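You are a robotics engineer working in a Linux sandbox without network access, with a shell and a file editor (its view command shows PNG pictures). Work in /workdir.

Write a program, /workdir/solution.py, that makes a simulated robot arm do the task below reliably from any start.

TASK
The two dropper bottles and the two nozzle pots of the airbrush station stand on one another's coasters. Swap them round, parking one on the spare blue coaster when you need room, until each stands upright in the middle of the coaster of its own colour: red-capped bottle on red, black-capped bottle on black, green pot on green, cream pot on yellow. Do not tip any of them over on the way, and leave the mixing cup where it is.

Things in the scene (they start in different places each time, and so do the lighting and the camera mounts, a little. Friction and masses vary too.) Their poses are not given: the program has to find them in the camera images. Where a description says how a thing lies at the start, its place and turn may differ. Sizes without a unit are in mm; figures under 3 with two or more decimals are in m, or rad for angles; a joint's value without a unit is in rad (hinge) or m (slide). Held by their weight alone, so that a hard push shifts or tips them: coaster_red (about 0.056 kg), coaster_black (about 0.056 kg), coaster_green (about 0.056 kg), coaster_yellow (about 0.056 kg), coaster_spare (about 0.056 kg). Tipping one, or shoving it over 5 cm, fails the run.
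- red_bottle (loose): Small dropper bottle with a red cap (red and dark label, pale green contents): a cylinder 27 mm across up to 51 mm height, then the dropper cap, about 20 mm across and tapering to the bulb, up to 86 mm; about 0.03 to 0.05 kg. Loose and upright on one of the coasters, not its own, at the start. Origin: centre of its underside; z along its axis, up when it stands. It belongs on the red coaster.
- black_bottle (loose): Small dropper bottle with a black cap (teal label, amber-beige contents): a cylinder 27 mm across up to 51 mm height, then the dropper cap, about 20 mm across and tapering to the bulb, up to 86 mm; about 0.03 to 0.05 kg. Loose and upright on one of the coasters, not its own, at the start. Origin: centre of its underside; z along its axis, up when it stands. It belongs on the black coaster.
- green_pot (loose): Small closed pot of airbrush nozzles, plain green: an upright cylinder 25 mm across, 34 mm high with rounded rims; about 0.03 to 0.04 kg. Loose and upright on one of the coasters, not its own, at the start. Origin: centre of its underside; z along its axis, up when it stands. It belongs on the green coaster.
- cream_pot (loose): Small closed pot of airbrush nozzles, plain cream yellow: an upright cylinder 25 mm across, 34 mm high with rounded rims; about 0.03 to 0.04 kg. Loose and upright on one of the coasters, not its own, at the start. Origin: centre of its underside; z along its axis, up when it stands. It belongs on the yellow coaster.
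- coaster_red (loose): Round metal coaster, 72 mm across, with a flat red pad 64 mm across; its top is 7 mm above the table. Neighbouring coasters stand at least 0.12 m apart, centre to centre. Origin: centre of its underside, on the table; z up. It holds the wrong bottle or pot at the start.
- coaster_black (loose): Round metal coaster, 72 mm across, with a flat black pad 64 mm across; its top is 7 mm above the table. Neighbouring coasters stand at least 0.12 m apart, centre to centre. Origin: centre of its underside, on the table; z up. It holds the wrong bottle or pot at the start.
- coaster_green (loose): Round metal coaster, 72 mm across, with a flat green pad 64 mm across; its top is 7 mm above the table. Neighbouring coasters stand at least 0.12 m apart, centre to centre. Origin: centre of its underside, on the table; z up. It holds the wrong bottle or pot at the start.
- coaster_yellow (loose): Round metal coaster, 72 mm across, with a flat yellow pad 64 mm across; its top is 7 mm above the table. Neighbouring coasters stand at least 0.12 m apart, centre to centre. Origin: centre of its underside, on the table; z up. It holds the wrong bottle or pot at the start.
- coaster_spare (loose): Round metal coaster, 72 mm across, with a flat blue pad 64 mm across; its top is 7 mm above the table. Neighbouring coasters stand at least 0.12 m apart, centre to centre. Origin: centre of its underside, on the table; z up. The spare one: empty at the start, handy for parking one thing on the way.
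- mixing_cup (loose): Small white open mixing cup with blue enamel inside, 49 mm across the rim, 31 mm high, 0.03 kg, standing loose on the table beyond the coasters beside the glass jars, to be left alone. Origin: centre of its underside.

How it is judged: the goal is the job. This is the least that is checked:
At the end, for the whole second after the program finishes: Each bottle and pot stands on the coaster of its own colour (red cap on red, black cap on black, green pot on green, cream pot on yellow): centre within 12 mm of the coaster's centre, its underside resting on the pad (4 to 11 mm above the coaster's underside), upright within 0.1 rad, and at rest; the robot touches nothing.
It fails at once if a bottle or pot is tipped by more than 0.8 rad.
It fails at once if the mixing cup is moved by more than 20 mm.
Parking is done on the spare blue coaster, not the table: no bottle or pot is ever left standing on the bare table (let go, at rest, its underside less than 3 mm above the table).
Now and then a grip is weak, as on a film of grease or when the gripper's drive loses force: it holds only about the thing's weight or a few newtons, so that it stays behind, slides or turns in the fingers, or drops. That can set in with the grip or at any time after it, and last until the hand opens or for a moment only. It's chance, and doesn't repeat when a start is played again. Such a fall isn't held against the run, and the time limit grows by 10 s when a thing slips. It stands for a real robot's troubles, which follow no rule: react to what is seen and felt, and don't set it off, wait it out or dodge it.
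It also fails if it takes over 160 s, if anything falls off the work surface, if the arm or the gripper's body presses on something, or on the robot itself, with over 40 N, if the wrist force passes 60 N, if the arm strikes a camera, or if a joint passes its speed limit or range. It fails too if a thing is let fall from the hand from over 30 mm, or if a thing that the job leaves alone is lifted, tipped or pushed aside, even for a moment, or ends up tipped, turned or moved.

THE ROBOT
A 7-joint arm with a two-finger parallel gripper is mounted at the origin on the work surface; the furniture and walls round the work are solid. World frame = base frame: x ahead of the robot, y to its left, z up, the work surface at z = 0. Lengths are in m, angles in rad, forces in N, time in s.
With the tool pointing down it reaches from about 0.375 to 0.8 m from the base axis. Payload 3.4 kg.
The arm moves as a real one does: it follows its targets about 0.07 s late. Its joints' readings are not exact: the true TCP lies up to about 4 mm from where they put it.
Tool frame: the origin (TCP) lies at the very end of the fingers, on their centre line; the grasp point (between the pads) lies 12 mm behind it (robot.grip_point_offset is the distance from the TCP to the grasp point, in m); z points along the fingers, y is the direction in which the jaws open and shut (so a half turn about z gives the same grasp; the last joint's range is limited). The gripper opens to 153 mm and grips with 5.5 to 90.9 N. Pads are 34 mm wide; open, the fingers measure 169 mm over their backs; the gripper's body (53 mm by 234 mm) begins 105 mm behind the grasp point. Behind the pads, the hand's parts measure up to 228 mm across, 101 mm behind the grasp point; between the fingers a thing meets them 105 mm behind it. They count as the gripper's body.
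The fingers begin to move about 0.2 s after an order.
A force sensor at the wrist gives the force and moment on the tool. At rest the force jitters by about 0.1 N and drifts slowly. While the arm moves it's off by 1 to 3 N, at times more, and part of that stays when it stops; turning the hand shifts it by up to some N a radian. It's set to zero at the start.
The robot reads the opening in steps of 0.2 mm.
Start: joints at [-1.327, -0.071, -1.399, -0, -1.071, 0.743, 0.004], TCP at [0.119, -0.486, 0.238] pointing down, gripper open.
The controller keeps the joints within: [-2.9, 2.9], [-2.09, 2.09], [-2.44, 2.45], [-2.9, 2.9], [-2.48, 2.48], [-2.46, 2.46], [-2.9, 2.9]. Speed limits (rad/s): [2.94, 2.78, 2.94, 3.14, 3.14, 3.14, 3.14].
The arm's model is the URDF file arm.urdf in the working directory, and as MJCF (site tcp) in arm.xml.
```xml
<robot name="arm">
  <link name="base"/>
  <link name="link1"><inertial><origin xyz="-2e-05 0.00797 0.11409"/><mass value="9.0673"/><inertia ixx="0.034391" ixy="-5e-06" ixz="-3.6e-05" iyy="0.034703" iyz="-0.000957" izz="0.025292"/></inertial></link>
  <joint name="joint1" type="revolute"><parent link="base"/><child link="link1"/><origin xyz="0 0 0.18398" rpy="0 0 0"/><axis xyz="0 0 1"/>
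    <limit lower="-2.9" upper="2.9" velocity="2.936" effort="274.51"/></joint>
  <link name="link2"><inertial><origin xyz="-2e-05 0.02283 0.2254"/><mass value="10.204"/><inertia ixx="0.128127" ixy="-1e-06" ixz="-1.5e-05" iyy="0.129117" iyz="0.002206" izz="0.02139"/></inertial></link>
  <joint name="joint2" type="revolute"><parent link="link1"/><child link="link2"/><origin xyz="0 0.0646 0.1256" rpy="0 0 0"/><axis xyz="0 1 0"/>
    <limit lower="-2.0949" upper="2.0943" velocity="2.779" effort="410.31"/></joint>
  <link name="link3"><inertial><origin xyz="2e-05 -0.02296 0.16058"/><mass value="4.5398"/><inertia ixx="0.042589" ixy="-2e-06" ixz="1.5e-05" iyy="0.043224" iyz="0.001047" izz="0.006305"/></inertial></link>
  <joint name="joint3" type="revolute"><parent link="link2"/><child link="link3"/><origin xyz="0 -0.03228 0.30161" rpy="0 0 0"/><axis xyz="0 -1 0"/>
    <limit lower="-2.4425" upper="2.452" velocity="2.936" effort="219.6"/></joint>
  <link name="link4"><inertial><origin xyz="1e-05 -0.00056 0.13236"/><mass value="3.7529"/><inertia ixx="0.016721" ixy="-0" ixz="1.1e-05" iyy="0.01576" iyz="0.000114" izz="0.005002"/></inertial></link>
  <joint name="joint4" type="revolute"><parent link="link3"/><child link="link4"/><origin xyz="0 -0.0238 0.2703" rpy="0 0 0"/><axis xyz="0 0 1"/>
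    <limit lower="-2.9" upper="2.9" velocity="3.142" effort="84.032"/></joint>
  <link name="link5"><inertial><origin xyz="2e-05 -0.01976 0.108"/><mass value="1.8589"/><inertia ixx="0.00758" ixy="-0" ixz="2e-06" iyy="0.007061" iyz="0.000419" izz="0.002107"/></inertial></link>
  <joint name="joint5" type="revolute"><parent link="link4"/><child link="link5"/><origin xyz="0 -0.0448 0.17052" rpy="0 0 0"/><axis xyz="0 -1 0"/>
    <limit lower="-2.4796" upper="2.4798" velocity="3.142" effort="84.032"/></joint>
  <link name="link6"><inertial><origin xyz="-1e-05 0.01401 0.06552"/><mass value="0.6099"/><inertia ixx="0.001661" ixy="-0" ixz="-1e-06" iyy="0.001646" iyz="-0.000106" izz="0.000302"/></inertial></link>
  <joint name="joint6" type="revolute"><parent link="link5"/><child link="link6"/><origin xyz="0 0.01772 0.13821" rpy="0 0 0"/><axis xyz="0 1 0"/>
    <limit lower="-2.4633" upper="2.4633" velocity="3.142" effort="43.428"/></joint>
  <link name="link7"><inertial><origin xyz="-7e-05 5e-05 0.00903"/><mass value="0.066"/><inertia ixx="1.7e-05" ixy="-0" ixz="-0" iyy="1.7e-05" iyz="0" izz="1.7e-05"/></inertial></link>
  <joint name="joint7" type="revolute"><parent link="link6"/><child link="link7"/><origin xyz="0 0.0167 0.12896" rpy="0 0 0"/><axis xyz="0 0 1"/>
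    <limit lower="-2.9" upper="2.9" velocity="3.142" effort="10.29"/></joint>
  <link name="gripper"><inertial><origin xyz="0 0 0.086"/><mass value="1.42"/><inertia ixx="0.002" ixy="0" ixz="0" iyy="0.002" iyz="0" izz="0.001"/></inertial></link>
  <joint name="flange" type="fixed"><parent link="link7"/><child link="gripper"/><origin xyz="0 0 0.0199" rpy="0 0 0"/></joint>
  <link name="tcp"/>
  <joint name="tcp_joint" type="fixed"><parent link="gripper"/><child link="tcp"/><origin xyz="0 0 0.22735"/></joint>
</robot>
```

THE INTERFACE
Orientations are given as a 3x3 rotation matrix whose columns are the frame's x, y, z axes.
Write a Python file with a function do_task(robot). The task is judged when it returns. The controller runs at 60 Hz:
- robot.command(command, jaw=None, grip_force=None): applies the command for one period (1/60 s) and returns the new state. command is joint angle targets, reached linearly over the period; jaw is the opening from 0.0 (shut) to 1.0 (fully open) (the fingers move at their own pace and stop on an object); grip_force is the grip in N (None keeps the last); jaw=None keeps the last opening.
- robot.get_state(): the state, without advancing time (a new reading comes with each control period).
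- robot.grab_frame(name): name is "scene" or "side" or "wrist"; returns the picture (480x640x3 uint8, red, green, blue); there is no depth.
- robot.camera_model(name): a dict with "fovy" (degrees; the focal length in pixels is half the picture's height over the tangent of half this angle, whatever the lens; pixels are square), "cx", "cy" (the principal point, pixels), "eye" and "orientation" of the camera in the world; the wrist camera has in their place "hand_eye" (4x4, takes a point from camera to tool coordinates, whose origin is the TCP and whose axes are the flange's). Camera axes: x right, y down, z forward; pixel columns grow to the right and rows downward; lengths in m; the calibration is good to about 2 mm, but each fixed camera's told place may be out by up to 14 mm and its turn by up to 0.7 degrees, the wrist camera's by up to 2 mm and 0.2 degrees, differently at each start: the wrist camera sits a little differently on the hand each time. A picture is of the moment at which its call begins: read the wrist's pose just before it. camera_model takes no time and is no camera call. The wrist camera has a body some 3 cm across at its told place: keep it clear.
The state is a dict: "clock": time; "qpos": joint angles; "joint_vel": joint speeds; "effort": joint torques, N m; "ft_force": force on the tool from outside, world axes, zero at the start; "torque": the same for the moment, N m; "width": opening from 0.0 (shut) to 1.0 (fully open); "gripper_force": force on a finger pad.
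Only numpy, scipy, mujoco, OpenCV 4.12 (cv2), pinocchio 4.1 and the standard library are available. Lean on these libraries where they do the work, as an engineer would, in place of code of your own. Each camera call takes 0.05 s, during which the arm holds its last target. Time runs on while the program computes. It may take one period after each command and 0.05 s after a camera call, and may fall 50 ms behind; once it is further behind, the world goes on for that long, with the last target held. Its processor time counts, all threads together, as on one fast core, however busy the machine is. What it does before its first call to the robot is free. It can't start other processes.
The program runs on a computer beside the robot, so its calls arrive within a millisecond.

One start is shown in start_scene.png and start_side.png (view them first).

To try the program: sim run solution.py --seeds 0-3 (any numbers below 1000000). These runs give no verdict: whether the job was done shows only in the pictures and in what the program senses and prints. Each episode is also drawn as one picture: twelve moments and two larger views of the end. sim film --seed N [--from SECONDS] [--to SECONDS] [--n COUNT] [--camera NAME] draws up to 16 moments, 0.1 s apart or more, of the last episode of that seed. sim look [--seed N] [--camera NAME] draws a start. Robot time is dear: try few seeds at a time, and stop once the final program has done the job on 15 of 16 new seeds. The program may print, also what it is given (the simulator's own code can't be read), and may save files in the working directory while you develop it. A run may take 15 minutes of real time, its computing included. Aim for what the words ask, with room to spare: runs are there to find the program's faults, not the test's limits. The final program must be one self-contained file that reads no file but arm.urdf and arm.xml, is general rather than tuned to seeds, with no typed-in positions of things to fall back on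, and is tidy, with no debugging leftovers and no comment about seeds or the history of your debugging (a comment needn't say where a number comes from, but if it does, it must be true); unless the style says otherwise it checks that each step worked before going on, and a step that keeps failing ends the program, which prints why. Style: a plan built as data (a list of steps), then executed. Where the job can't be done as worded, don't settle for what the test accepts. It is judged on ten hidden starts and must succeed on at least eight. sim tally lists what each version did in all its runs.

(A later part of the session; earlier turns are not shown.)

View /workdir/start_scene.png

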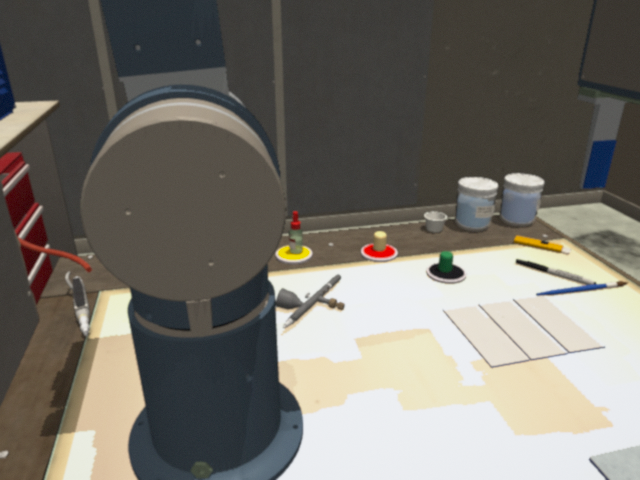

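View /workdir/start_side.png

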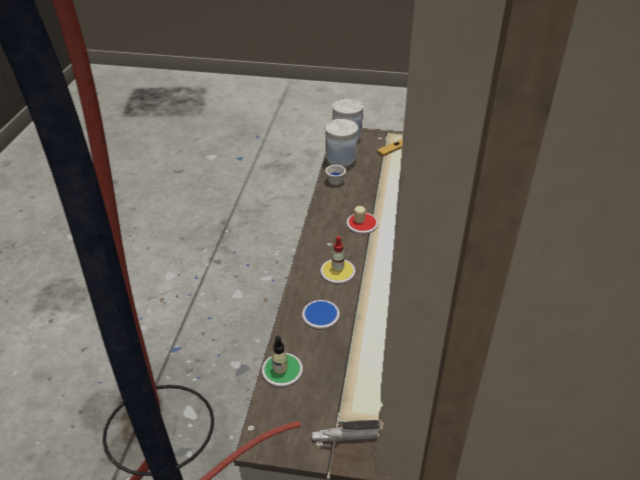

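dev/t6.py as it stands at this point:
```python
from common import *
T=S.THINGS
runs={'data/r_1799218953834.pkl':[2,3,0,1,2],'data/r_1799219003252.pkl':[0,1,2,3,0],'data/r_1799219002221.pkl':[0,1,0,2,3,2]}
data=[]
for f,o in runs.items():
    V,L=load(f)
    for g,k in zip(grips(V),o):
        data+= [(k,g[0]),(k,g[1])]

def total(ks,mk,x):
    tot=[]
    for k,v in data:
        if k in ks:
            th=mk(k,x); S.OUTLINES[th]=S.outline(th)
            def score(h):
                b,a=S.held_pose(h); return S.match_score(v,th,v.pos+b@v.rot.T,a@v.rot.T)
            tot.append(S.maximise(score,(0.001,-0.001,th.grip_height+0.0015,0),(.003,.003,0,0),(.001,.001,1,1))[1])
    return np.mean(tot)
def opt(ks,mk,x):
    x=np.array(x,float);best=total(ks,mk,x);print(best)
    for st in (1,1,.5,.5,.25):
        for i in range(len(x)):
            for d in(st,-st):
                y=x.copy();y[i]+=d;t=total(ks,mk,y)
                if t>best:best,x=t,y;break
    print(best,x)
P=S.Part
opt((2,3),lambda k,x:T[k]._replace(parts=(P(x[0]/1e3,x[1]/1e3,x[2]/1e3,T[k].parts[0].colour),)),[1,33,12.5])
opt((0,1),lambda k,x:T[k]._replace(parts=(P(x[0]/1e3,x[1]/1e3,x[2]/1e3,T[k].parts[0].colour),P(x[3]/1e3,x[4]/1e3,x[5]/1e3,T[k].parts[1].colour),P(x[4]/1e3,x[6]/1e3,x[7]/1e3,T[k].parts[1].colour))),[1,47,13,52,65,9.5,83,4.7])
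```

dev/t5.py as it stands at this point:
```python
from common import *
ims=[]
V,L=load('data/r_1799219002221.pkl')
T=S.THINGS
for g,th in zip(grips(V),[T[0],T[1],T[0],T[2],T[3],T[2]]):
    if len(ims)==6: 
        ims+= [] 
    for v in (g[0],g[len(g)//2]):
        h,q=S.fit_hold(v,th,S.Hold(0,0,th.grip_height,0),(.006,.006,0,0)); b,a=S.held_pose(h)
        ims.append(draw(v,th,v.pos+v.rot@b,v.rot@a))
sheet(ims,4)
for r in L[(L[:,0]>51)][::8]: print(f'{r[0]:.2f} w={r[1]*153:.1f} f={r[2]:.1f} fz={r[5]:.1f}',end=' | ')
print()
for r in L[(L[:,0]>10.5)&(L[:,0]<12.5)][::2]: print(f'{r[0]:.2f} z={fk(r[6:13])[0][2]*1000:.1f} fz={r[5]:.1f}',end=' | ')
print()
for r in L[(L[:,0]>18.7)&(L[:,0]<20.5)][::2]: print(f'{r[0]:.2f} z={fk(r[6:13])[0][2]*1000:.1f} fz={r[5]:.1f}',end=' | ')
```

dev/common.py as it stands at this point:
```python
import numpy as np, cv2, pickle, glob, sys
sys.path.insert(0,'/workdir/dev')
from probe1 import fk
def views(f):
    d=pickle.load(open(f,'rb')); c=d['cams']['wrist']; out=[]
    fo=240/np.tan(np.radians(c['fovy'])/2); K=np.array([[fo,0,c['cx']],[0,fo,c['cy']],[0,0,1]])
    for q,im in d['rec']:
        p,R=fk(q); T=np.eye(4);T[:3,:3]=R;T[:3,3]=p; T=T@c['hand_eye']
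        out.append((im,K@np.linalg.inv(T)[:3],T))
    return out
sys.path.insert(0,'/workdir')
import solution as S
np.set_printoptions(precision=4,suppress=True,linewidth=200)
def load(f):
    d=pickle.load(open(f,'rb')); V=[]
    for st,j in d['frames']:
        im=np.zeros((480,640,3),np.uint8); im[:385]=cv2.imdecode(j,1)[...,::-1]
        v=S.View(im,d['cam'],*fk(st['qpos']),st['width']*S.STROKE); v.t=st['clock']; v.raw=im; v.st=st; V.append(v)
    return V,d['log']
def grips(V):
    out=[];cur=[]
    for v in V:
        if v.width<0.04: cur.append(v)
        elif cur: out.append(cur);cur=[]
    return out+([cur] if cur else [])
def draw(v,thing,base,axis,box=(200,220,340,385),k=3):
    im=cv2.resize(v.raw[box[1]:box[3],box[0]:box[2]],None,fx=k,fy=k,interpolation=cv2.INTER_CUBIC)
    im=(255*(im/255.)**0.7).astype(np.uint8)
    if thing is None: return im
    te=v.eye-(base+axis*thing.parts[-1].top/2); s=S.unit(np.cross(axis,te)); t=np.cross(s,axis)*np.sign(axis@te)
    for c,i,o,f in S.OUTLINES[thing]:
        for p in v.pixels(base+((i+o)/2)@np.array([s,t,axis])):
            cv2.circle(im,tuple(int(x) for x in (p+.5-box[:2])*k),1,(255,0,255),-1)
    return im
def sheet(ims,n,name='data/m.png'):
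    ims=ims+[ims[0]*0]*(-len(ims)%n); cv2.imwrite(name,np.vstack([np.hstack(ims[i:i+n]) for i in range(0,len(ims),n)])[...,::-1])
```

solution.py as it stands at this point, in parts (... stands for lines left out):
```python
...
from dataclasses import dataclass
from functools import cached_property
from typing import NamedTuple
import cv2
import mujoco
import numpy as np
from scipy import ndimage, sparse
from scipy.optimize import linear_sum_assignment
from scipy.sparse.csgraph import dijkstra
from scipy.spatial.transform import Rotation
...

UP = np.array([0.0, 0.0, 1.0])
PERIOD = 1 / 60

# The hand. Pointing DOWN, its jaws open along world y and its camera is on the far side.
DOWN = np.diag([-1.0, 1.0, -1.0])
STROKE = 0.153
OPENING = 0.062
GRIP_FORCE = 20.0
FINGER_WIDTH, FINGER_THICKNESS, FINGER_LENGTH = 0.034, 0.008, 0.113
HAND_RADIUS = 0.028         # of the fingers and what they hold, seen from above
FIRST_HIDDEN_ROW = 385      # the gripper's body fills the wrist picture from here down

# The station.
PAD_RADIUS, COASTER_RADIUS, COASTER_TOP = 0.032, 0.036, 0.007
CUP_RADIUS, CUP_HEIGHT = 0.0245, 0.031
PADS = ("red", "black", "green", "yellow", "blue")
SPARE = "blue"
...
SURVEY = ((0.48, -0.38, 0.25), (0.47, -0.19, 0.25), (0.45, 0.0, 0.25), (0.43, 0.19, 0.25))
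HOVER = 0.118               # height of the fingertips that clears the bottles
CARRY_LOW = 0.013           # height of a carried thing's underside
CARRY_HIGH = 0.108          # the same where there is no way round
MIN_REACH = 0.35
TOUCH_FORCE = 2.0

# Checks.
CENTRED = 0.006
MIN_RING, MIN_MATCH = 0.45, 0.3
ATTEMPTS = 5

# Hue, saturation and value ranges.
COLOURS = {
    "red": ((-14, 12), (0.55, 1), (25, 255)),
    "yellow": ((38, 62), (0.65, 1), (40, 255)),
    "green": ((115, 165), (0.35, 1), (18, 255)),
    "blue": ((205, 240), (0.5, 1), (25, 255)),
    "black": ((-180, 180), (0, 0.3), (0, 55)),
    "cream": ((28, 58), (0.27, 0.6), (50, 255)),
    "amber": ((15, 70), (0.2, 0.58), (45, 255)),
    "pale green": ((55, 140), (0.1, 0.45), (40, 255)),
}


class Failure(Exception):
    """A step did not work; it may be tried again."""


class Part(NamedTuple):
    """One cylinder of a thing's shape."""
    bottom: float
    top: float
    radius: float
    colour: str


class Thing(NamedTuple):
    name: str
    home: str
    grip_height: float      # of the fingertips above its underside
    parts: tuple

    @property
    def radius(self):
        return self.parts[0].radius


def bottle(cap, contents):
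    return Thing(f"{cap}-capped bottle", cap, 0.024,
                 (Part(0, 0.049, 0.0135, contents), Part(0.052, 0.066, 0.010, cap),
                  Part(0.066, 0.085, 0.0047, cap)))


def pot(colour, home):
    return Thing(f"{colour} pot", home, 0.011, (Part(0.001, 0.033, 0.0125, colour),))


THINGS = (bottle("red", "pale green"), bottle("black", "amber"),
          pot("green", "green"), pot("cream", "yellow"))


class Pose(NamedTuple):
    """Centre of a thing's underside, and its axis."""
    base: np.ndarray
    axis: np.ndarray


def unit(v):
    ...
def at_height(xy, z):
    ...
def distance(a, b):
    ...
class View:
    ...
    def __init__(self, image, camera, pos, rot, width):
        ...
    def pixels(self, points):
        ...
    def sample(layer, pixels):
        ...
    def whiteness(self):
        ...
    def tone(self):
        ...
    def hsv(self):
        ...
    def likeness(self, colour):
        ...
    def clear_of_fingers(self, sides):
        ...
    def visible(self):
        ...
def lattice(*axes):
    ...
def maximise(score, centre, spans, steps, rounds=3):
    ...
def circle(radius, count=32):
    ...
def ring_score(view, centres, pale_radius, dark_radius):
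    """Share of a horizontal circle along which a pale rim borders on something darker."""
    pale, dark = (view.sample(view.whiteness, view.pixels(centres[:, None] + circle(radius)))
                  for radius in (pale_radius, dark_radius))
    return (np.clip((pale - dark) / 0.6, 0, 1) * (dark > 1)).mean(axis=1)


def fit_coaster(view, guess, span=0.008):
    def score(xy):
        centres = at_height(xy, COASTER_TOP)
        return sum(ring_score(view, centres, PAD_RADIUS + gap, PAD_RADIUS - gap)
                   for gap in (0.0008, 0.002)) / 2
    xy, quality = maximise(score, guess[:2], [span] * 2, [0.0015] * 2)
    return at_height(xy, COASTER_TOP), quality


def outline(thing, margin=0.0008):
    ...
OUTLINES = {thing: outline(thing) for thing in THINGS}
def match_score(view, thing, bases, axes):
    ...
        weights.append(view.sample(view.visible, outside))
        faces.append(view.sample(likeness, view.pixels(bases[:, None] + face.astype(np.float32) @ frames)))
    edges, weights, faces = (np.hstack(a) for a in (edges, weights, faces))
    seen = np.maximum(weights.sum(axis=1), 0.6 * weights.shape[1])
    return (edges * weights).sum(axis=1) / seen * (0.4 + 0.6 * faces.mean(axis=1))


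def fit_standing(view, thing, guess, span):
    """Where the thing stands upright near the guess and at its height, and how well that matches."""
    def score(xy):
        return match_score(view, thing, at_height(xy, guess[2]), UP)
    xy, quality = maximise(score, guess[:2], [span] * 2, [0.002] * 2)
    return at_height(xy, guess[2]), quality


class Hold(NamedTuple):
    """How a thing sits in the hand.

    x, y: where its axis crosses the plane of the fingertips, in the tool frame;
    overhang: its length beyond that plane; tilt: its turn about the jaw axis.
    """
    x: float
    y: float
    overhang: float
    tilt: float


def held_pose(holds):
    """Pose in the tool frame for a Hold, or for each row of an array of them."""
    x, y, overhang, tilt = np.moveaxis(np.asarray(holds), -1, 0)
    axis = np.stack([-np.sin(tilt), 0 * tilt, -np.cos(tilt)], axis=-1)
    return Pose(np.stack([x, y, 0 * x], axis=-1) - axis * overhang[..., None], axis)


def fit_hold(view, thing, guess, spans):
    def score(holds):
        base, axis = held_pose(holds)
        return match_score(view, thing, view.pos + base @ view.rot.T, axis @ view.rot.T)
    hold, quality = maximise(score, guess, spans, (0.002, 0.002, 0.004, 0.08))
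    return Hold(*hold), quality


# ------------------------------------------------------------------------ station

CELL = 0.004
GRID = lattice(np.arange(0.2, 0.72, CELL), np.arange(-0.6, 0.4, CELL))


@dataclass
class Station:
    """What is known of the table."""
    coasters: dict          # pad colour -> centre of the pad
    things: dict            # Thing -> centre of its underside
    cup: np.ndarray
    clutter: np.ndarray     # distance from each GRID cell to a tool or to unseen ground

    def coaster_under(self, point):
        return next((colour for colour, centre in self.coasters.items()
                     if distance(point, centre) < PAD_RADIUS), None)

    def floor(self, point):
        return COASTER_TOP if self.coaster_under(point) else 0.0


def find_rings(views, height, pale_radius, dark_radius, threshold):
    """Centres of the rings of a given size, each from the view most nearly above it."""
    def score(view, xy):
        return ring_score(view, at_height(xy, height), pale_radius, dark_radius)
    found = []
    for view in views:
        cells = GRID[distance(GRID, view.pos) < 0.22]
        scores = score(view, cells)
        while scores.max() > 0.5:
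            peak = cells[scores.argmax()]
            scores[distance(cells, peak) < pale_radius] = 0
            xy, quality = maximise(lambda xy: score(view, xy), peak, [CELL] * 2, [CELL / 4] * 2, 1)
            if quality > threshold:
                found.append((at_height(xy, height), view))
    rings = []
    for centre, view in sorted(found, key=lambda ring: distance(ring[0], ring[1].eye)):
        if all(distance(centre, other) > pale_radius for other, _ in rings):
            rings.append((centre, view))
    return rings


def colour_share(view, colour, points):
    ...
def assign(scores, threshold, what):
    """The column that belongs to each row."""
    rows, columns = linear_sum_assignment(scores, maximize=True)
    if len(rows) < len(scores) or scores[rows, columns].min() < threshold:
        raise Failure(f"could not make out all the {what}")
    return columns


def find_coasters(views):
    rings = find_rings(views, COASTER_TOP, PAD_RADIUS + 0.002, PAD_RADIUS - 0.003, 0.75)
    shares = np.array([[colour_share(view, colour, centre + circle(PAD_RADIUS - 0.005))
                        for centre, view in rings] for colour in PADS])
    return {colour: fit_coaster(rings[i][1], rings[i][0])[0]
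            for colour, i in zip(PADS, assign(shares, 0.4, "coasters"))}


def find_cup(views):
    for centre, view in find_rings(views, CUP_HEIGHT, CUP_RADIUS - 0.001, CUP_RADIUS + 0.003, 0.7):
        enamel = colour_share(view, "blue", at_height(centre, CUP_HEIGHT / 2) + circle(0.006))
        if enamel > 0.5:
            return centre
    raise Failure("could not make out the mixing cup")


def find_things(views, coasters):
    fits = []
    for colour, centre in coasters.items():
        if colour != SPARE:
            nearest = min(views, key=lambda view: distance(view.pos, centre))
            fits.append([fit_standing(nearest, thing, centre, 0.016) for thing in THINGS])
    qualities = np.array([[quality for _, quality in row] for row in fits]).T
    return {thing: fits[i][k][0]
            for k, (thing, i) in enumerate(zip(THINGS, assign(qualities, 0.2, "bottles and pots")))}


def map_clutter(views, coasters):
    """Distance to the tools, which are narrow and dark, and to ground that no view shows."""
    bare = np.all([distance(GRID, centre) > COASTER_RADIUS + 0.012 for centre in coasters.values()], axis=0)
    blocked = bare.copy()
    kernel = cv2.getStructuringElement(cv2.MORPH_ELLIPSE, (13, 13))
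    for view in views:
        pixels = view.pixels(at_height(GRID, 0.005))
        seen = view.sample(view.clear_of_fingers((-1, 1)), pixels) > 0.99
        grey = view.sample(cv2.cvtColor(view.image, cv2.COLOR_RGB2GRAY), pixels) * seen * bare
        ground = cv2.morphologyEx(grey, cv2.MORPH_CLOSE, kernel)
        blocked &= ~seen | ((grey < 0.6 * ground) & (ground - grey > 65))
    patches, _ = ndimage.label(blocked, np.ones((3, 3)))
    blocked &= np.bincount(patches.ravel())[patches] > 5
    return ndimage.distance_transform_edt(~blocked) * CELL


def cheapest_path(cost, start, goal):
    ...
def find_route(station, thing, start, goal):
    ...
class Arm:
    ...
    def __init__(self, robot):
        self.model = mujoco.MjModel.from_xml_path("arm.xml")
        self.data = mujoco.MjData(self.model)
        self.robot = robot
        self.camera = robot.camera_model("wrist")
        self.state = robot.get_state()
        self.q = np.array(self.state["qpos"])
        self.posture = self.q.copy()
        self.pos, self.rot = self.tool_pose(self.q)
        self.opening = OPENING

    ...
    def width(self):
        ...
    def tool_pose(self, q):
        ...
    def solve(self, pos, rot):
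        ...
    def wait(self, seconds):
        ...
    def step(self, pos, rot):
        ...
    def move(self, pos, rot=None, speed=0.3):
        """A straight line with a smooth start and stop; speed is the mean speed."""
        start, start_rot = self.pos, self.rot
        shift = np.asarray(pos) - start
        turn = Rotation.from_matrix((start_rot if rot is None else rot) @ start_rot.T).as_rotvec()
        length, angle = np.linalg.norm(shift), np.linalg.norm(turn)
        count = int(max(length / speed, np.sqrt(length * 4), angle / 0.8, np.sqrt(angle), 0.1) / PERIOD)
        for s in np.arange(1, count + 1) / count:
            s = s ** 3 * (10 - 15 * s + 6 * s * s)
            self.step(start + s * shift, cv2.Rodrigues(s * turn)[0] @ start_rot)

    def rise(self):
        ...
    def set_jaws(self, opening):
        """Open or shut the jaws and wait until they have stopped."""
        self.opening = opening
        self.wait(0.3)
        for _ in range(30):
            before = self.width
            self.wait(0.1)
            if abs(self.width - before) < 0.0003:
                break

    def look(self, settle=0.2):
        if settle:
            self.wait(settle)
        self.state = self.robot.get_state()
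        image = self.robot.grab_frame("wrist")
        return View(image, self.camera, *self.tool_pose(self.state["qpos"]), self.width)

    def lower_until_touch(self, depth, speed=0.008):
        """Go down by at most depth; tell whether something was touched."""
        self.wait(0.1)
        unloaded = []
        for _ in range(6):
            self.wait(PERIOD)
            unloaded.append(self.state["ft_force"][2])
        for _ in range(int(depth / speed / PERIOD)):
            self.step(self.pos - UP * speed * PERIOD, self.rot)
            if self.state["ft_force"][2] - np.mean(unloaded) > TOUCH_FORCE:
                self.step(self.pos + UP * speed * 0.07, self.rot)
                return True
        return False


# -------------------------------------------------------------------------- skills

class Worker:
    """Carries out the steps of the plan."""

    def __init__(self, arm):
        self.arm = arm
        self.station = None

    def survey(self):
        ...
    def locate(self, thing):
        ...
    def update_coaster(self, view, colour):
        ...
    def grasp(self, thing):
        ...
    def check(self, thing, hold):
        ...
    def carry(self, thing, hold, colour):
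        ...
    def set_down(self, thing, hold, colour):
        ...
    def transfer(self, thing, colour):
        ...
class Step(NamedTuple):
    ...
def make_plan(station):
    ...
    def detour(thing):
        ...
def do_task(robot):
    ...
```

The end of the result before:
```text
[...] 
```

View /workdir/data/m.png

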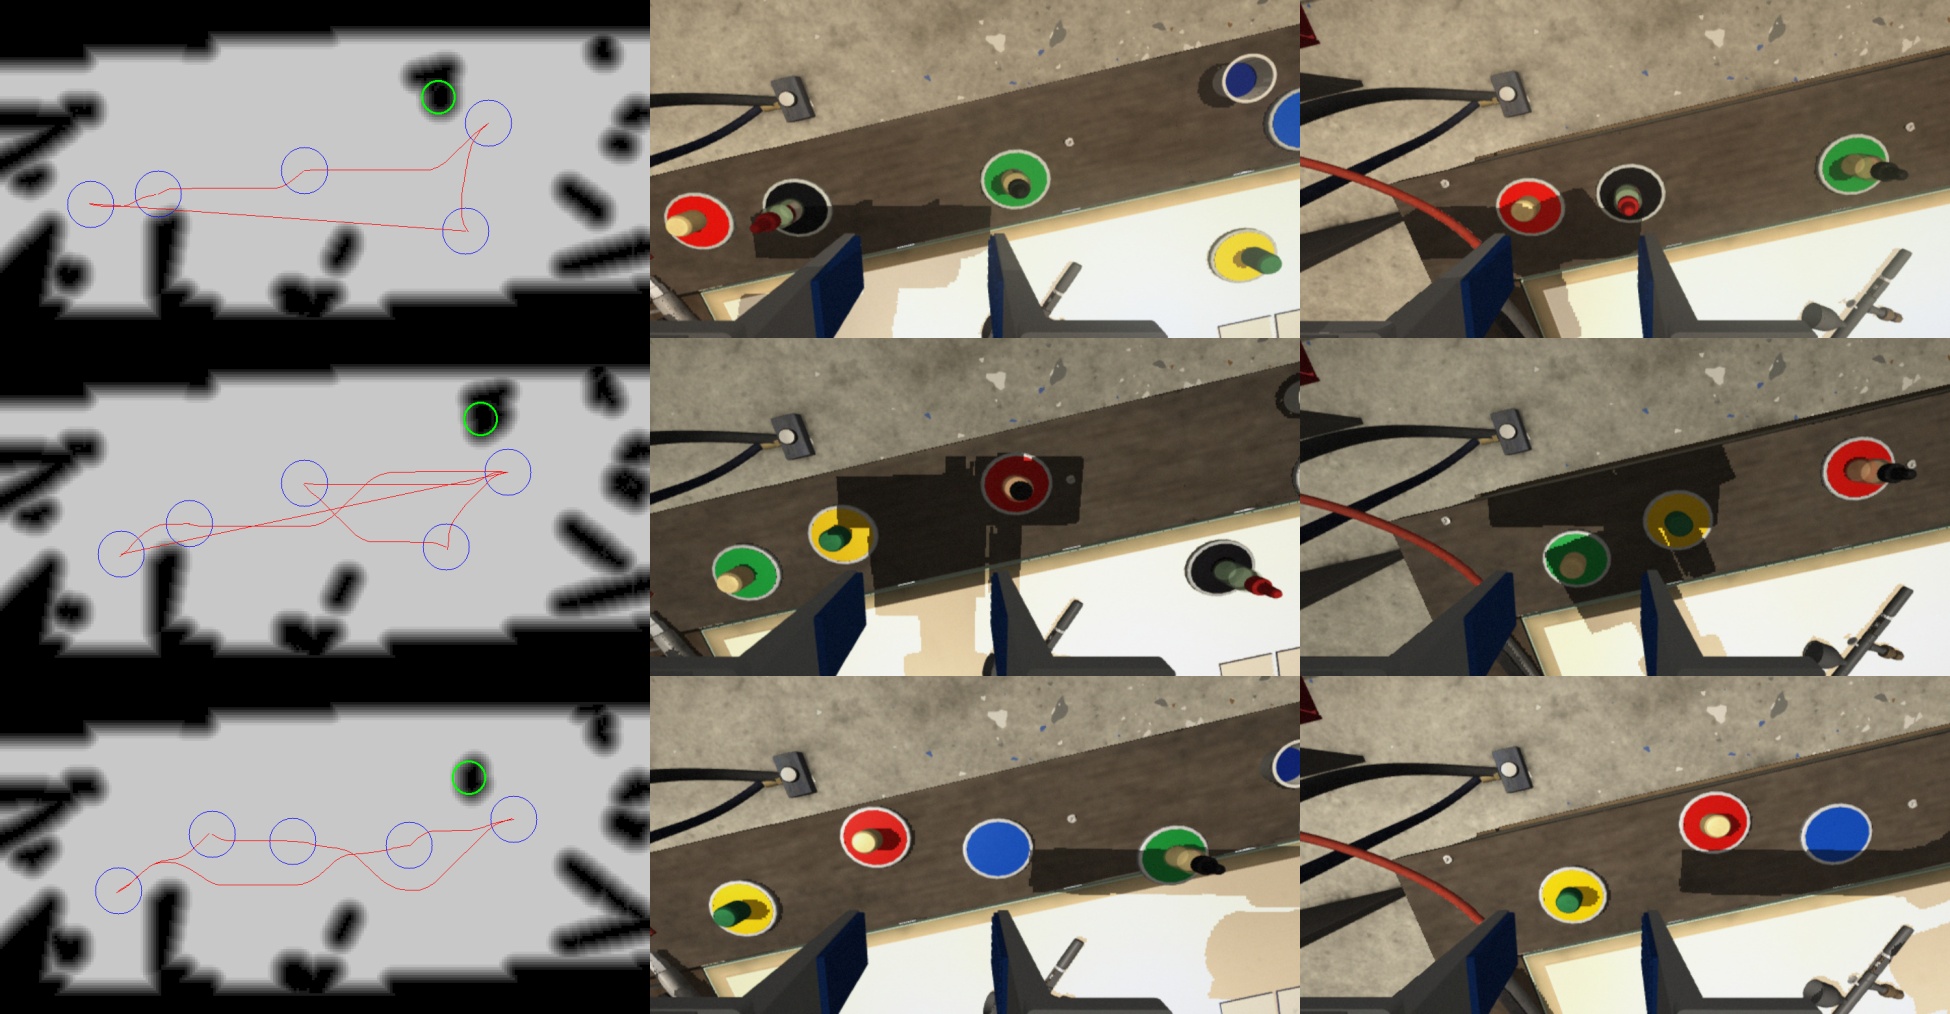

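```bash
cd /workdir; python - <<'E'
s=open('solution.py').read()
a=s.index('class Part(NamedTuple)'); b=s.index('THINGS = (')
s=s[:a]+'''class Part(NamedTuple):
    """One cylinder of a thing's shape as the camera sees it: less its clear glass and rounded rims."""
    bottom: float
    top: float
    radius: float
    colour: str


class Thing(NamedTuple):
    name: str
    home: str
    radius: float
    grip_height: float      # of the fingertips above its underside
    parts: tuple


def bottle(cap, contents):
    return Thing(f"{cap}-capped bottle", cap, 0.0135, 0.022,
                 (Part(0.002, 0.047, 0.012, contents), Part(0.0545, 0.064, 0.010, cap),
                  Part(0.064, 0.084, 0.0052, cap)))


def pot(colour, home):
    return Thing(f"{colour} pot", home, 0.0125, 0.010, (Part(0.0015, 0.0305, 0.0116, colour),))


'''+s[b:]
open('solution.py','w').write(s)
E
cat > dev/t8.py <<'E'
from common import *
import time
T=S.THINGS
runs={'data/r_1799218953834.pkl':[2,3,0,1,2],'data/r_1799219003252.pkl':[0,1,2,3,0],'data/r_1799219002221.pkl':[0,1,0,2,3,2]}
for f,o in runs.items():
    V,L=load(f)
    for g,k in zip(grips(V),o):
        th=T[k]; oh=g[0].pos[2]-0.007
        h,q=S.fit_hold(g[0],th,S.Hold(0,0,oh,0),(.006,.006,0,0))
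        t=time.process_time()
        A=[S.fit_hold(v,th,h,(0,0,.012,0)) for v in g[1:]]
        t1=time.process_time()
        B=[S.fit_hold(v,th,h,(0,0,.012,.16)) for v in g[1:]]
        C=[S.fit_hold(v,th,h,(.004,0,.012,.16)) for v in g[1:]]
        print(th.name,np.array(h),f'{q:.2f}',f'{(t1-t)/len(g):.3f} {(time.process_time()-t1)/len(g):.3f}')
        print('  slide only',' '.join(f'{(a.overhang-oh)*1000:.0f}' for a,q in A),'minq %.2f'%min(q for a,q in A))
        for X in(B,C):
            d=np.array([a for a,q in X])-h; print('    ',d.min(0)[[0,2,3]],d.max(0)[[0,2,3]],'gain %.2f'%max(x[1]-a[1] for x,a in zip(X,A)))
E
python dev/t8.py
```

```text
green pot [-0.0045  0.0005  0.0124  0.    ] 0.81 0.014 0.008
  slide only 2 0 1 1 2 2 1 1 2 2 1 0 1 0 minq 0.77
     [ 0.    -0.001 -0.02 ] [0.    0.002 0.08 ] gain 0.07
     [-0.0015 -0.003  -0.02  ] [0.   0.   0.12] gain 0.08
cream pot [0.001  0.0005 0.0124 0.    ] 1.00 0.015 0.008
  slide only -1 -1 -2 -1 -1 0 -1 -1 0 -1 0 0 0 -1 -1 -1 -1 -1 -1 -1 -1 -1 -1 -1 -1 -1 -1 -1 -1 -1 -1 -1 -1 -1 -1 -1 -1 minq 0.71
     [ 0.    -0.002 -0.06 ] [0. 0. 0.] gain 0.03
     [-0.0025 -0.002  -0.18  ] [0. 0. 0.] gain 0.04
red-capped bottle [ 0.001  -0.0005  0.0254  0.    ] 0.82 0.072 0.012
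  slide only 0 0 0 0 0 0 0 0 0 0 minq 0.58
     [ 0.    -0.001  0.   ] [0.   0.   0.02] gain 0.00
     [-0.0005 -0.003   0.    ] [0.005 0.    0.14 ] gain 0.07
black-capped bottle [0.0005 0.     0.0254 0.    ] 0.78 0.105 0.013
  slide only 0 0 0 0 0 0 0 0 0 0 0 0 0 0 0 0 0 minq 0.69
     [ 0.    0.   -0.02] [0.    0.002 0.   ] gain 0.03
     [ 0.     0.001 -0.02 ] [0.0015 0.003  0.02  ] gain 0.04
green pot [0.0015 0.0005 0.0124 0.    ] 0.99 0.080 0.008
  slide only 0 0 -1 -1 -1 -1 -1 0 0 -1 0 -1 -1 0 -1 -1 -1 -1 -1 -1 -1 minq 0.92
     [ 0.    -0.001 -0.02 ] [0.   0.   0.02] gain 0.01
     [-0.001 -0.003 -0.04 ] [-0.0005 -0.002   0.02  ] gain 0.03
red-capped bottle [ 0.001 -0.002  0.026  0.   ] 0.70 0.015 0.013
  slide only 0 0 0 0 0 0 0 0 0 -1 0 0 0 0 0 0 0 0 0 0 0 0 0 -1 -1 -1 -1 minq 0.63
     [ 0.    -0.001 -0.02 ] [0.    0.002 0.   ] gain 0.02
     [ 0.    -0.001 -0.02 ] [0.0065 0.001  0.14  ] gain 0.12
black-capped bottle [ 0.0005 -0.002   0.0254  0.    ] 0.86 0.016 0.013
  slide only 0 0 0 0 0 0 0 0 0 0 0 0 0 minq 0.77
     [ 0.    0.   -0.02] [0.    0.002 0.   ] gain 0.00
     [ 0.    0.   -0.02] [0.001 0.002 0.02 ] gain 0.01
green pot [ 0.0005 -0.0015  0.0125  0.    ] 0.99 0.012 0.008
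  slide only 0 0 -1 0 1 -1 1 1 1 0 -1 -1 -1 0 -1 -1 -1 -1 1 -1 1 -1 -1 -1 1 -1 -1 -1 1 0 -2 -1 minq 0.90
     [ 0.    -0.001 -0.04 ] [0.    0.001 0.   ] gain 0.02
     [-0.0015 -0.003  -0.04  ] [-0.0005 -0.002   0.02  ] gain 0.05
cream pot [ 0.002  -0.001   0.0124  0.    ] 1.00 0.010 0.007
  slide only 0 0 0 0 1 1 1 1 1 1 1 0 0 2 minq 0.82
     [ 0.    0.   -0.06] [ 0.     0.001 -0.02 ] gain 0.03
     [-0.0005  0.     -0.06  ] [0.0005 0.002  0.    ] gain 0.03
red-capped bottle [ 0.001  -0.0025  0.0253  0.    ] 0.67 0.016 0.011
  slide only 0 0 0 0 0 0 0 0 0 0 0 minq 0.64
     [ 0.    -0.002  0.   ] [0.   0.   0.02] gain 0.01
     [-0.0005 -0.003   0.    ] [ 0.0055 -0.001   0.14  ] gain 0.06
red-capped bottle [ 0.0005 -0.002   0.0254  0.    ] 0.87 0.015 0.013
  slide only -1 -1 -1 0 -2 -2 -1 -1 -1 -1 -1 -1 -1 minq 0.82
     [ 0.    -0.002  0.   ] [0.   0.   0.02] gain 0.03
     [-0.001 -0.002 -0.02 ] [0.0005 0.     0.02  ] gain 0.04
black-capped bottle [ 0.002  -0.0015  0.0259  0.    ] 0.78 0.017 0.014
  slide only 1 1 1 1 1 1 6 6 6 6 6 6 6 6 6 6 6 6 minq 0.73
     [ 0.     0.001 -0.02 ] [0.    0.006 0.02 ] gain 0.01
     [-0.0005  0.001  -0.02  ] [0.0005 0.006  0.02  ] gain 0.01
red-capped bottle [ 0.001  -0.0015  0.026   0.    ] 0.91 0.015 0.014
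  slide only 0 0 0 0 0 0 1 1 1 1 0 1 1 1 1 1 1 0 0 -1 -1 -1 minq 0.77
     [ 0.    -0.001 -0.02 ] [0.    0.002 0.02 ] gain 0.01
     [ 0.     0.001 -0.02 ] [0.001 0.004 0.02 ] gain 0.07
green pot [ 0.0015 -0.0005  0.0124  0.    ] 1.00 0.010 0.007
  slide only 0 0 0 0 0 0 0 0 0 0 0 0 0 0 0 0 0 0 0 0 0 0 0 0 0 0 0 0 0 0 0 0 0 0 minq 0.98
     [ 0.    -0.001 -0.04 ] [0.   0.   0.02] gain 0.00
     [-0.0005 -0.001  -0.04  ] [0.0005 0.     0.02  ] gain 0.00
cream pot [ 0.0015 -0.0005  0.0125  0.    ] 1.00 0.010 0.006
  slide only 0 0 0 0 0 0 0 0 -1 0 0 minq 0.87
     [ 0.    0.   -0.06] [ 0.    0.   -0.02] gain 0.03
     [ 0.    0.   -0.06] [ 0.0005  0.001  -0.02  ] gain 0.03
green pot [ 0.0015 -0.0005  0.0122  0.    ] 0.99 0.011 0.008
  slide only 1 1 1 1 1 0 -1 -1 0 1 1 1 1 1 1 1 1 1 0 0 1 1 1 1 0 1 0 0 1 1 1 1 0 0 0 0 1 1 1 minq 0.92
     [ 0.    -0.001 -0.04 ] [0.    0.001 0.   ] gain 0.01
     [-0.001 -0.002 -0.04 ] [-0.0005 -0.001   0.02  ] gain 0.02
```

```bash
cd /workdir; python - <<'E'
s=open('solution.py').read()
def rep(a,b):
    global s
    assert s.count(a)==1,(a,s.count(a)); s=s.replace(a,b)
def between(a,b,new):
    global s
    i=s.index(a); j=s.index(b,i) if b else len(s); s=s[:i]+new+s[j:]
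rep('OPENING = 0.062\nGRIP_FORCE = 20.0','OPENING = 0.052\nGRIP_FORCE = 12.0')
between('# Motion.','# Hue, sat','''# Motion.
SURVEY = [np.array([0.45 - 0.08 * y, y, 0.26]) for y in np.linspace(-0.4, 0.22, 5)]
HOVER = 0.118               # height of the fingertips that clears the bottles
CARRY_LOW = 0.015           # height of a carried thing's underside
CARRY_HIGH = 0.11           # the same where there is no way round
CARRY_SPEED, CARRY_ACCELERATION = 0.12, 0.4
PERIODS_PER_LOOK = 5
MIN_REACH = 0.35
MAX_TOOL_TILT = 0.5
TOUCH_FORCE = 2.0

# Checks.
CENTRED = 0.005
MIN_RING, MIN_MATCH = 0.45, 0.35
SLIDE_LIMIT, TURN_LIMIT = 0.0035, 0.14
EMPTY_WIDTH = 0.005
ATTEMPTS = 5
STOPS_PER_CARRY = 15

''')
rep('''class Failure(Exception):
    """A step did not work; it may be tried again."""
''','''class Failure(Exception):
    """The job cannot go on."""


class Setback(Exception):
    """An attempt at a step went wrong and has left the hand empty; the step can be tried again."""
''')
between('class Pose(NamedTuple)','def unit','')
rep('''def fit_coaster(view, guess, span=0.008):''','''def fit_coaster(view, guess, span):''')
rep('fit_coaster(rings[i][1], rings[i][0])[0]','fit_coaster(rings[i][1], rings[i][0], 0.005)[0]')
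between('def fit_standing','class Hold','''def fit_standing(views, thing, guess, span, floor):
    """Where near the guess the thing stands upright, and how well that matches.

    floor gives the height of the surface under an array of points.
    """
    def score(xy):
        return np.mean([match_score(view, thing, at_height(xy, floor(xy)), UP) for view in views], axis=0)
    xy, quality = maximise(score, guess[:2], [span] * 2, [0.002] * 2)
    return at_height(xy, floor(xy)), quality


def lying_score(views, thing, guess, span, floor):
    """How well the thing matches lying on its side anywhere near the guess."""
    def score(trials):
        xy, heading = trials[:, :2], trials[:, 2]
        axes = np.stack([np.cos(heading), np.sin(heading), 0 * heading], axis=-1)
        bases = at_height(xy, floor(xy) + thing.radius) - axes * thing.parts[0].top / 2
        return np.mean([match_score(view, thing, bases, axes) for view in views], axis=0)
    return maximise(score, (*guess[:2], 0), (span, span, np.pi), (0.004, 0.004, np.pi / 12), 4)[1]


''')
between('def held_pose','# -----','''def held_pose(holds):
    """Underside and axis in the tool frame for a Hold, or for each row of an array of them."""
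    x, y, overhang, tilt = np.moveaxis(np.asarray(holds), -1, 0)
    axis = np.stack([-np.sin(tilt), 0 * tilt, -np.cos(tilt)], axis=-1)
    return np.stack([x, y, 0 * x], axis=-1) - axis * overhang[..., None], axis


def fit_hold(view, thing, guess, spans):
    """The hold within guess +- spans that matches best, and how well.

    From one picture a shift and a turn look much alike, so in doubt neither is assumed.
    """
    def score(holds):
        base, axis = held_pose(holds)
        doubt = np.abs(holds - guess) @ (8, 0, 0, 0.3)
        return match_score(view, thing, view.pos + base @ view.rot.T, axis @ view.rot.T) - doubt
    hold, quality = maximise(score, guess, spans, (0.002, 0.002, 0.002, 0.07))
    return Hold(*hold), quality


''')
between('    def coaster_under','def find_rings','''    def coaster_under(self, point, within=PAD_RADIUS):
        return next((colour for colour, centre in self.coasters.items()
                     if distance(point, centre) < within), None)

    def floor(self, points):
        nearest = np.min([distance(points, centre) for centre in self.coasters.values()], axis=0)
        return np.where(nearest < COASTER_RADIUS, COASTER_TOP, 0.0)


''')
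rep('fit_standing(nearest, thing, centre, 0.016) for thing in THINGS]','fit_standing([nearest], thing, centre, 0.018, lambda xy: COASTER_TOP)\n                         for thing in THINGS]')
rep('assign(qualities, 0.2,','assign(qualities, 0.25,')
between('    blocked = bare.copy()','    patches, _','''    kernel = cv2.getStructuringElement(cv2.MORPH_ELLIPSE, (13, 13))
    seen, dark = [], []
    for view in views:
        pixels = view.pixels(at_height(GRID, 0.008))
        seen.append(view.sample(view.clear_of_fingers((-1, 1)), pixels) > 0.99)
        grey = view.sample(cv2.cvtColor(view.image, cv2.COLOR_RGB2GRAY), pixels) * seen[-1] * bare
        ground = cv2.morphologyEx(grey, cv2.MORPH_CLOSE, kernel)
        dark.append(seen[-1] & bare & (grey < 0.6 * ground) & (ground - grey > 65))
    # The hand's shadow moves from view to view; a tool shifts only a little, by parallax.
    stays = np.all([ndimage.binary_dilation(d, iterations=5) | ~s for d, s in zip(dark, seen)], axis=0)
    blocked = (np.any(dark, axis=0) & stays) | ~np.any(seen, axis=0)
''')
rep('np.sqrt(length * 4)','np.sqrt(length * 6)')
rep('self.opening = OPENING\n','self.opening = 0.0\n')
rep('''        """Open or shut the jaws and wait until they have stopped."""
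        self.opening = opening
''','''        """Open or shut the jaws and wait until they have stopped."""
        if opening == self.opening:
            return
        self.opening = opening
''')
between('    def lower_until_touch','# ------------------------------------------------------------------------- skills'[:20],'''    def lower_until_touch(self, depth, speed=0.008):
        """Go down by depth, or less if the wrist feels a push from below."""
        self.wait(0.15)
        unloaded = []
        for _ in range(6):
            self.wait(PERIOD)
            unloaded.append(self.state["ft_force"][2])
        for _ in range(int(depth / speed / PERIOD)):
            self.step(self.pos - UP * speed * PERIOD, self.rot)
            if self.state["ft_force"][2] - np.mean(unloaded) > TOUCH_FORCE:
                print(f"   touch z={self.pos[2]:.4f}")
                self.step(self.pos + UP * speed * 0.07, self.rot)
                break


''')
between('class Worker:',None,'''class Grip(NamedTuple):
    thing: Thing
    hold: Hold
    width: float


class Worker:
    """The skills that the steps of the plan are made of."""

    def __init__(self, arm):
        self.arm = arm
        self.station = None

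    def say(self, text):
        print(f"{self.arm.state['clock']:5.1f} s  {text}")

    def survey(self):
        """Look the table over with the jaws shut, so that they hide little of it."""
        for shift in (0.0, -0.04, 0.04):
            views = []
            for pos in SURVEY:
                self.arm.move(pos + (shift / 2, shift, 0), DOWN)
                views.append(self.arm.look())
            try:
                coasters = find_coasters(views)
                self.station = Station(coasters, find_things(views, coasters), find_cup(views),
                                       map_clutter(views, coasters))
                self.arm.set_jaws(OPENING)
                return
            except Setback as setback:
                self.say(setback)
        raise Failure("the survey of the table keeps failing")

    def look_from_above(self, point):
        self.arm.rise()
        self.arm.set_jaws(OPENING)
        self.arm.move(at_height(point, HOVER), DOWN)
        return self.arm.look()

    def update_coaster(self, view, colour):
        centre, quality = fit_coaster(view, self.station.coasters[colour], 0.03)
        if quality > MIN_RING:
            self.station.coasters[colour] = centre

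    def search(self, thing):
        """Find a thing that has slipped or strayed, from two places for the sake of depth."""
        station, guess = self.station, self.station.things[thing]
        for span in (0.04, 0.1):
            views = [self.look_from_above(guess + (0, side * 0.04, 0)) for side in (-1, 1)]
            base, standing = fit_standing(views, thing, guess, span, station.floor)
            lying = lying_score(views, thing, guess, span, station.floor)
            print(f"   search {base.round(4)} guess {guess.round(4)} standing={standing:.2f} lying={lying:.2f}")
            if lying > max(MIN_MATCH, standing + 0.1):
                raise Failure(f"the {thing.name} has fallen over")
            if standing > MIN_MATCH:
                station.things[thing] = base
                return
        raise Failure(f"the {thing.name} is lost")

    def locate(self, thing):
        """Hover over the thing and measure where it stands, and the coaster under it."""
        station = self.station
        for _ in range(2):
            view = self.look_from_above(station.things[thing])
            base, quality = fit_standing([view], thing, station.things[thing], 0.02, station.floor)
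            print(f"   locate {thing.name} {base.round(4)} q={quality:.2f}")
            if quality > MIN_MATCH:
                station.things[thing] = base
                if colour := station.coaster_under(base):
                    self.update_coaster(view, colour)
                return base
            self.search(thing)
        raise Failure(f"the {thing.name} cannot be seen well enough")

    def grasp(self, thing):
        """Close the jaws on a thing that has just been located."""
        arm, base = self.arm, self.station.things[thing]
        arm.move(at_height(base, COASTER_TOP + thing.grip_height), speed=0.1)
        arm.set_jaws(0)
        view = arm.look(0)
        on_coaster = self.station.coaster_under(base, PAD_RADIUS - thing.radius)
        missed = abs(arm.width - 2 * thing.radius) > 0.003
        if missed or (on_coaster and arm.state["gripper_force"] < GRIP_FORCE / 2):
            arm.set_jaws(OPENING)
            raise Setback(f"no firm grip on the {thing.name}")
        guess = Hold(0, 0, view.pos[2] - base[2], 0)
        hold, quality = fit_hold(view, thing, guess, (0.01, 0.004, 0, 0 if on_coaster else 0.5))
        print(f"   grasp w={arm.width:.4f} f={arm.state['gripper_force']:.1f} {np.round(hold, 4)} q={quality:.2f}")
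        return Grip(thing, hold, arm.width)

    def underside(self, grip):
        return self.arm.pos + self.arm.rot @ held_pose(grip.hold)[0]

    def width_changed(self, grip):
        return abs(self.arm.width - grip.width) > 0.002

    def has_slipped(self, grip):
        """Take a picture and tell whether the thing has moved in the fingers."""
        hold, quality = fit_hold(self.arm.look(0), grip.thing, grip.hold, (0, 0, 0.016, 0.21))
        return (self.width_changed(grip) or quality < MIN_MATCH
                or abs(hold.overhang - grip.hold.overhang) > SLIDE_LIMIT
                or abs(hold.tilt - grip.hold.tilt) > TURN_LIMIT)

    def recover(self, grip):
        """After a slip: how the thing is held now, or a Setback if it has to be picked up anew.

        The jaws are opened only over a coaster. Elsewhere the carry goes on with a
        lift, which the thing either follows or stays behind from.
        """
        arm, thing = self.arm, grip.thing
        self.station.things[thing] = self.underside(grip)
        view = arm.look()
        if arm.width < EMPTY_WIDTH:
            self.say(f"the {thing.name} has slipped out of the fingers")
            self.search(thing)
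            raise Setback(f"found the {thing.name} again")
        reach = max(self.underside(grip)[2], CARRY_LOW) + 0.006
        guess = grip.hold._replace(overhang=grip.hold.overhang + min(reach / 2, 0.03) - 0.004)
        hold, quality = fit_hold(view, thing, guess, (0.012, 0, min(reach / 2, 0.03) + 0.002, 0.7))
        self.say(f"the {thing.name} has slid by {(hold.overhang - grip.hold.overhang) * 1000:.0f} mm"
                 f" and turned by {hold.tilt - grip.hold.tilt:.2f} rad")
        print(f"   recover w={arm.width:.4f} f={arm.state['gripper_force']:.1f} {np.round(hold, 4)} q={quality:.2f}")
        turned = abs(hold.tilt - grip.hold.tilt) > TURN_LIMIT
        grip = Grip(thing, hold, arm.width)
        base = self.underside(grip)
        if self.station.coaster_under(base, PAD_RADIUS - thing.radius):
            self.set_down(grip, base)
            raise Setback(f"set the {thing.name} down to grip it afresh")
        if turned:
            # Its foot may have caught on the table: bring the fingers back over it.
            arm.move(at_height(base - arm.rot @ (hold.x, hold.y, 0), arm.pos[2]), speed=0.05)
        return grip

    def follow(self, grip, route):
        """Move the thing along the route, watching it; stop and return False if it slips."""
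        arm = self.arm
        points = at_height(route - route[0], 0.0) + arm.pos
        along = np.r_[0, np.cumsum(distance(points[1:], points[:-1]))]
        done, speed = 0.0, 0.0
        while not self.has_slipped(grip):
            if done >= along[-1]:
                return True
            for _ in range(PERIODS_PER_LOOK):
                braking = np.sqrt(2 * CARRY_ACCELERATION * max(along[-1] - done, 0))
                speed = min(CARRY_SPEED, speed + CARRY_ACCELERATION * PERIOD, braking + 0.005)
                done += speed * PERIOD
                arm.step(np.array([np.interp(done, along, axis) for axis in points.T]), arm.rot)
                if self.width_changed(grip):
                    return False
        return False

    def carry(self, grip, colour):
        """Bring the thing over a coaster; return how it is held there."""
        arm, thing = self.arm, grip.thing
        for _ in range(STOPS_PER_CARRY):
            base = self.underside(grip)
            route, height = find_route(self.station, thing, base, self.station.coasters[colour])
            print(f"   route h={height}")
            lowest = base[2] - thing.radius * abs(np.sin(grip.hold.tilt))
            arm.move(arm.pos + UP * (height - lowest), speed=0.08)
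            arm.wait(0.15)
            if self.follow(grip, route):
                return grip
            grip = self.recover(grip)
        raise Failure(f"the {thing.name} keeps slipping")

    def set_down(self, grip, point):
        """Stand the thing upright at a point on a coaster and let go."""
        arm, thing, tilt = self.arm, grip.thing, grip.hold.tilt
        lean = np.clip(tilt, -MAX_TOOL_TILT, MAX_TOOL_TILT) if abs(tilt) > TURN_LIMIT else 0.0
        rot = DOWN @ Rotation.from_euler("y", -lean).as_matrix()
        arm.move(at_height(point, CARRY_LOW) - rot @ held_pose(grip.hold)[0], rot, speed=0.08)
        arm.lower_until_touch(CARRY_LOW - COASTER_TOP + 0.004)
        arm.set_jaws(OPENING)
        self.station.things[thing] = at_height(point, COASTER_TOP)

    def bring(self, thing, colour):
        """See to it that the thing stands in the middle of the coaster."""
        attempts = 0
        while (off := distance(self.locate(thing), self.station.coasters[colour])) > CENTRED:
            if attempts == ATTEMPTS:
                raise Failure(f"the {thing.name} is still not on the {colour} coaster after {attempts} tries")
            attempts += 1
            try:
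                grip = self.carry(self.grasp(thing), colour)
                self.update_coaster(self.arm.look(), colour)
                self.set_down(grip, self.station.coasters[colour])
            except Setback as setback:
                self.say(setback)
        self.say(f"the {thing.name} stands on the {colour} coaster, {off * 1000:.1f} mm off centre")


# ---------------------------------------------------------------------------- plan

class Step(NamedTuple):
    """Have a thing stand in the middle of a coaster."""
    purpose: str
    thing: Thing
    coaster: str


def make_plan(station):
    """The moves that bring each thing home, parking one when no home is free, then a last check."""
    on = {thing: station.coaster_under(base) for thing, base in station.things.items()}

    def detour(thing):
        here, spare, home = (station.coasters[c] for c in (on[thing], SPARE, thing.home))
        return distance(here, spare) + distance(spare, home) - distance(here, home)

    plan = []
    while astray := [thing for thing in THINGS if on[thing] != thing.home]:
        ready = [thing for thing in astray if thing.home not in on.values()]
        if ready:
            plan.append(Step("move", ready[0], ready[0].home))
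        else:
            plan.append(Step("park", min(astray, key=detour), SPARE))
        on[plan[-1].thing] = plan[-1].coaster
    in_a_row = sorted(THINGS, key=lambda thing: station.coasters[thing.home][1])
    return plan + [Step("check", thing, thing.home) for thing in in_a_row]


def do_task(robot):
    worker = Worker(Arm(robot))
    try:
        worker.survey()
        for step in make_plan(worker.station):
            worker.say(f"{step.purpose}: {step.thing.name}, {step.coaster} coaster")
            worker.bring(step.thing, step.coaster)
        worker.say("done")
    except Failure as failure:
        worker.say(f"giving up: {failure}")
''')
rep('raise Failure(f"could not make out all the {what}")','raise Setback(f"could not make out all the {what}")')
rep('raise Failure("could not make out the mixing cup")','raise Setback("could not make out the mixing cup")')
open('solution.py','w').write(s)
E
python - <<'E'
import sys; sys.path.insert(0,'/workdir/dev'); sys.path.insert(0,'/workdir')
import numpy as np, solution as S
from scipy.spatial.transform import Rotation
h=S.Hold(0,0,.02,.3); b,a=S.held_pose(h); print(S.DOWN@Rotation.from_euler('y',-.3).as_matrix()@a)
E
cat > dev/t9.py <<'E'
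from common import *
T=S.THINGS
runs={'data/r_1799218953834.pkl':[2,3,0,1,2],'data/r_1799219003252.pkl':[0,1,2,3,0],'data/r_1799219002221.pkl':[0,1,0,2,3,2]}
for f,o in runs.items():
    V,L=load(f)
    H=[v for v in V[4:] if v.width>.04]
    for i,v in enumerate(H):
        th=T[o[i//2]]; fl=lambda xy:0.007
        b,q=S.fit_standing([v],th,v.pos,.02,fl)
        xy=S.lattice(*[np.arange(-.06,.06,.002)]*2).reshape(-1,2); xy=xy[np.linalg.norm(xy,axis=1)>.012]+b[:2]
        print(th.name,f'{q:.2f} second {S.match_score(v,th,S.at_height(xy,.007),S.UP).max():.2f} lying {S.lying_score([v],th,b,.02,fl):.2f}',(b-v.pos)[:2])
E
python dev/t9.py
```

```text
[-9.37082533e-18  0.00000000e+00  1.00000000e+00]
green pot 0.28 second 0.07 lying 0.28 [-0.0015 -0.0035]
green pot 0.93 second 0.12 lying 0.40 [ 0.0045 -0.002 ]
cream pot 0.94 second 0.25 lying 0.37 [ 0.     -0.0005]
cream pot 0.87 second 0.21 lying 0.36 [ 0.002  -0.0025]
red-capped bottle 0.68 second 0.15 lying 0.24 [0.0015 0.001 ]
red-capped bottle 0.44 second 0.30 lying 0.22 [0.002  0.0015]
black-capped bottle 0.62 second 0.28 lying 0.31 [0.002 0.   ]
black-capped bottle 0.55 second 0.31 lying 0.35 [0.004  0.0015]
green pot 0.94 second 0.16 lying 0.38 [ 0.0005 -0.001 ]
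green pot 0.70 second 0.42 lying 0.69 [ 0.0065 -0.001 ]
red-capped bottle 0.53 second 0.08 lying 0.25 [ 0.0015 -0.001 ]
red-capped bottle 0.46 second 0.07 lying 0.26 [0.0025 0.    ]
black-capped bottle 0.65 second 0.13 lying 0.29 [ 0.0015 -0.001 ]
black-capped bottle 0.62 second 0.30 lying 0.30 [ 0.0015 -0.002 ]
green pot 0.97 second 0.17 lying 0.41 [ 0.003  -0.0015]
green pot 0.82 second 0.51 lying 0.73 [ 0.004 -0.002]
cream pot 0.89 second 0.24 lying 0.36 [-0.001  0.001]
cream pot 0.95 second 0.22 lying 0.38 [0.003  0.0015]
red-capped bottle 0.42 second 0.08 lying 0.25 [ 0.001 -0.001]
red-capped bottle 0.46 second 0.30 lying 0.29 [0.0025 0.001 ]
red-capped bottle 0.72 second 0.08 lying 0.27 [ 0.001  -0.0015]
red-capped bottle 0.68 second 0.08 lying 0.26 [0.0025 0.    ]
black-capped bottle 0.60 second 0.23 lying 0.35 [0.0015 0.003 ]
black-capped bottle 0.66 second 0.36 lying 0.29 [0.003 0.   ]
red-capped bottle 0.66 second 0.08 lying 0.28 [ 0.0025 -0.0015]
red-capped bottle 0.63 second 0.30 lying 0.23 [0.0025 0.0005]
green pot 0.98 second 0.14 lying 0.40 [0.0025 0.0025]
green pot 0.94 second 0.14 lying 0.41 [ 0.005 -0.003]
cream pot 0.88 second 0.13 lying 0.33 [0. 0.]
cream pot 0.86 second 0.25 lying 0.39 [0.003 0.001]
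green pot 0.94 second 0.14 lying 0.35 [ 0.0005 -0.001 ]
green pot 0.74 second 0.52 lying 0.69 [0.0025 0.0015]
```

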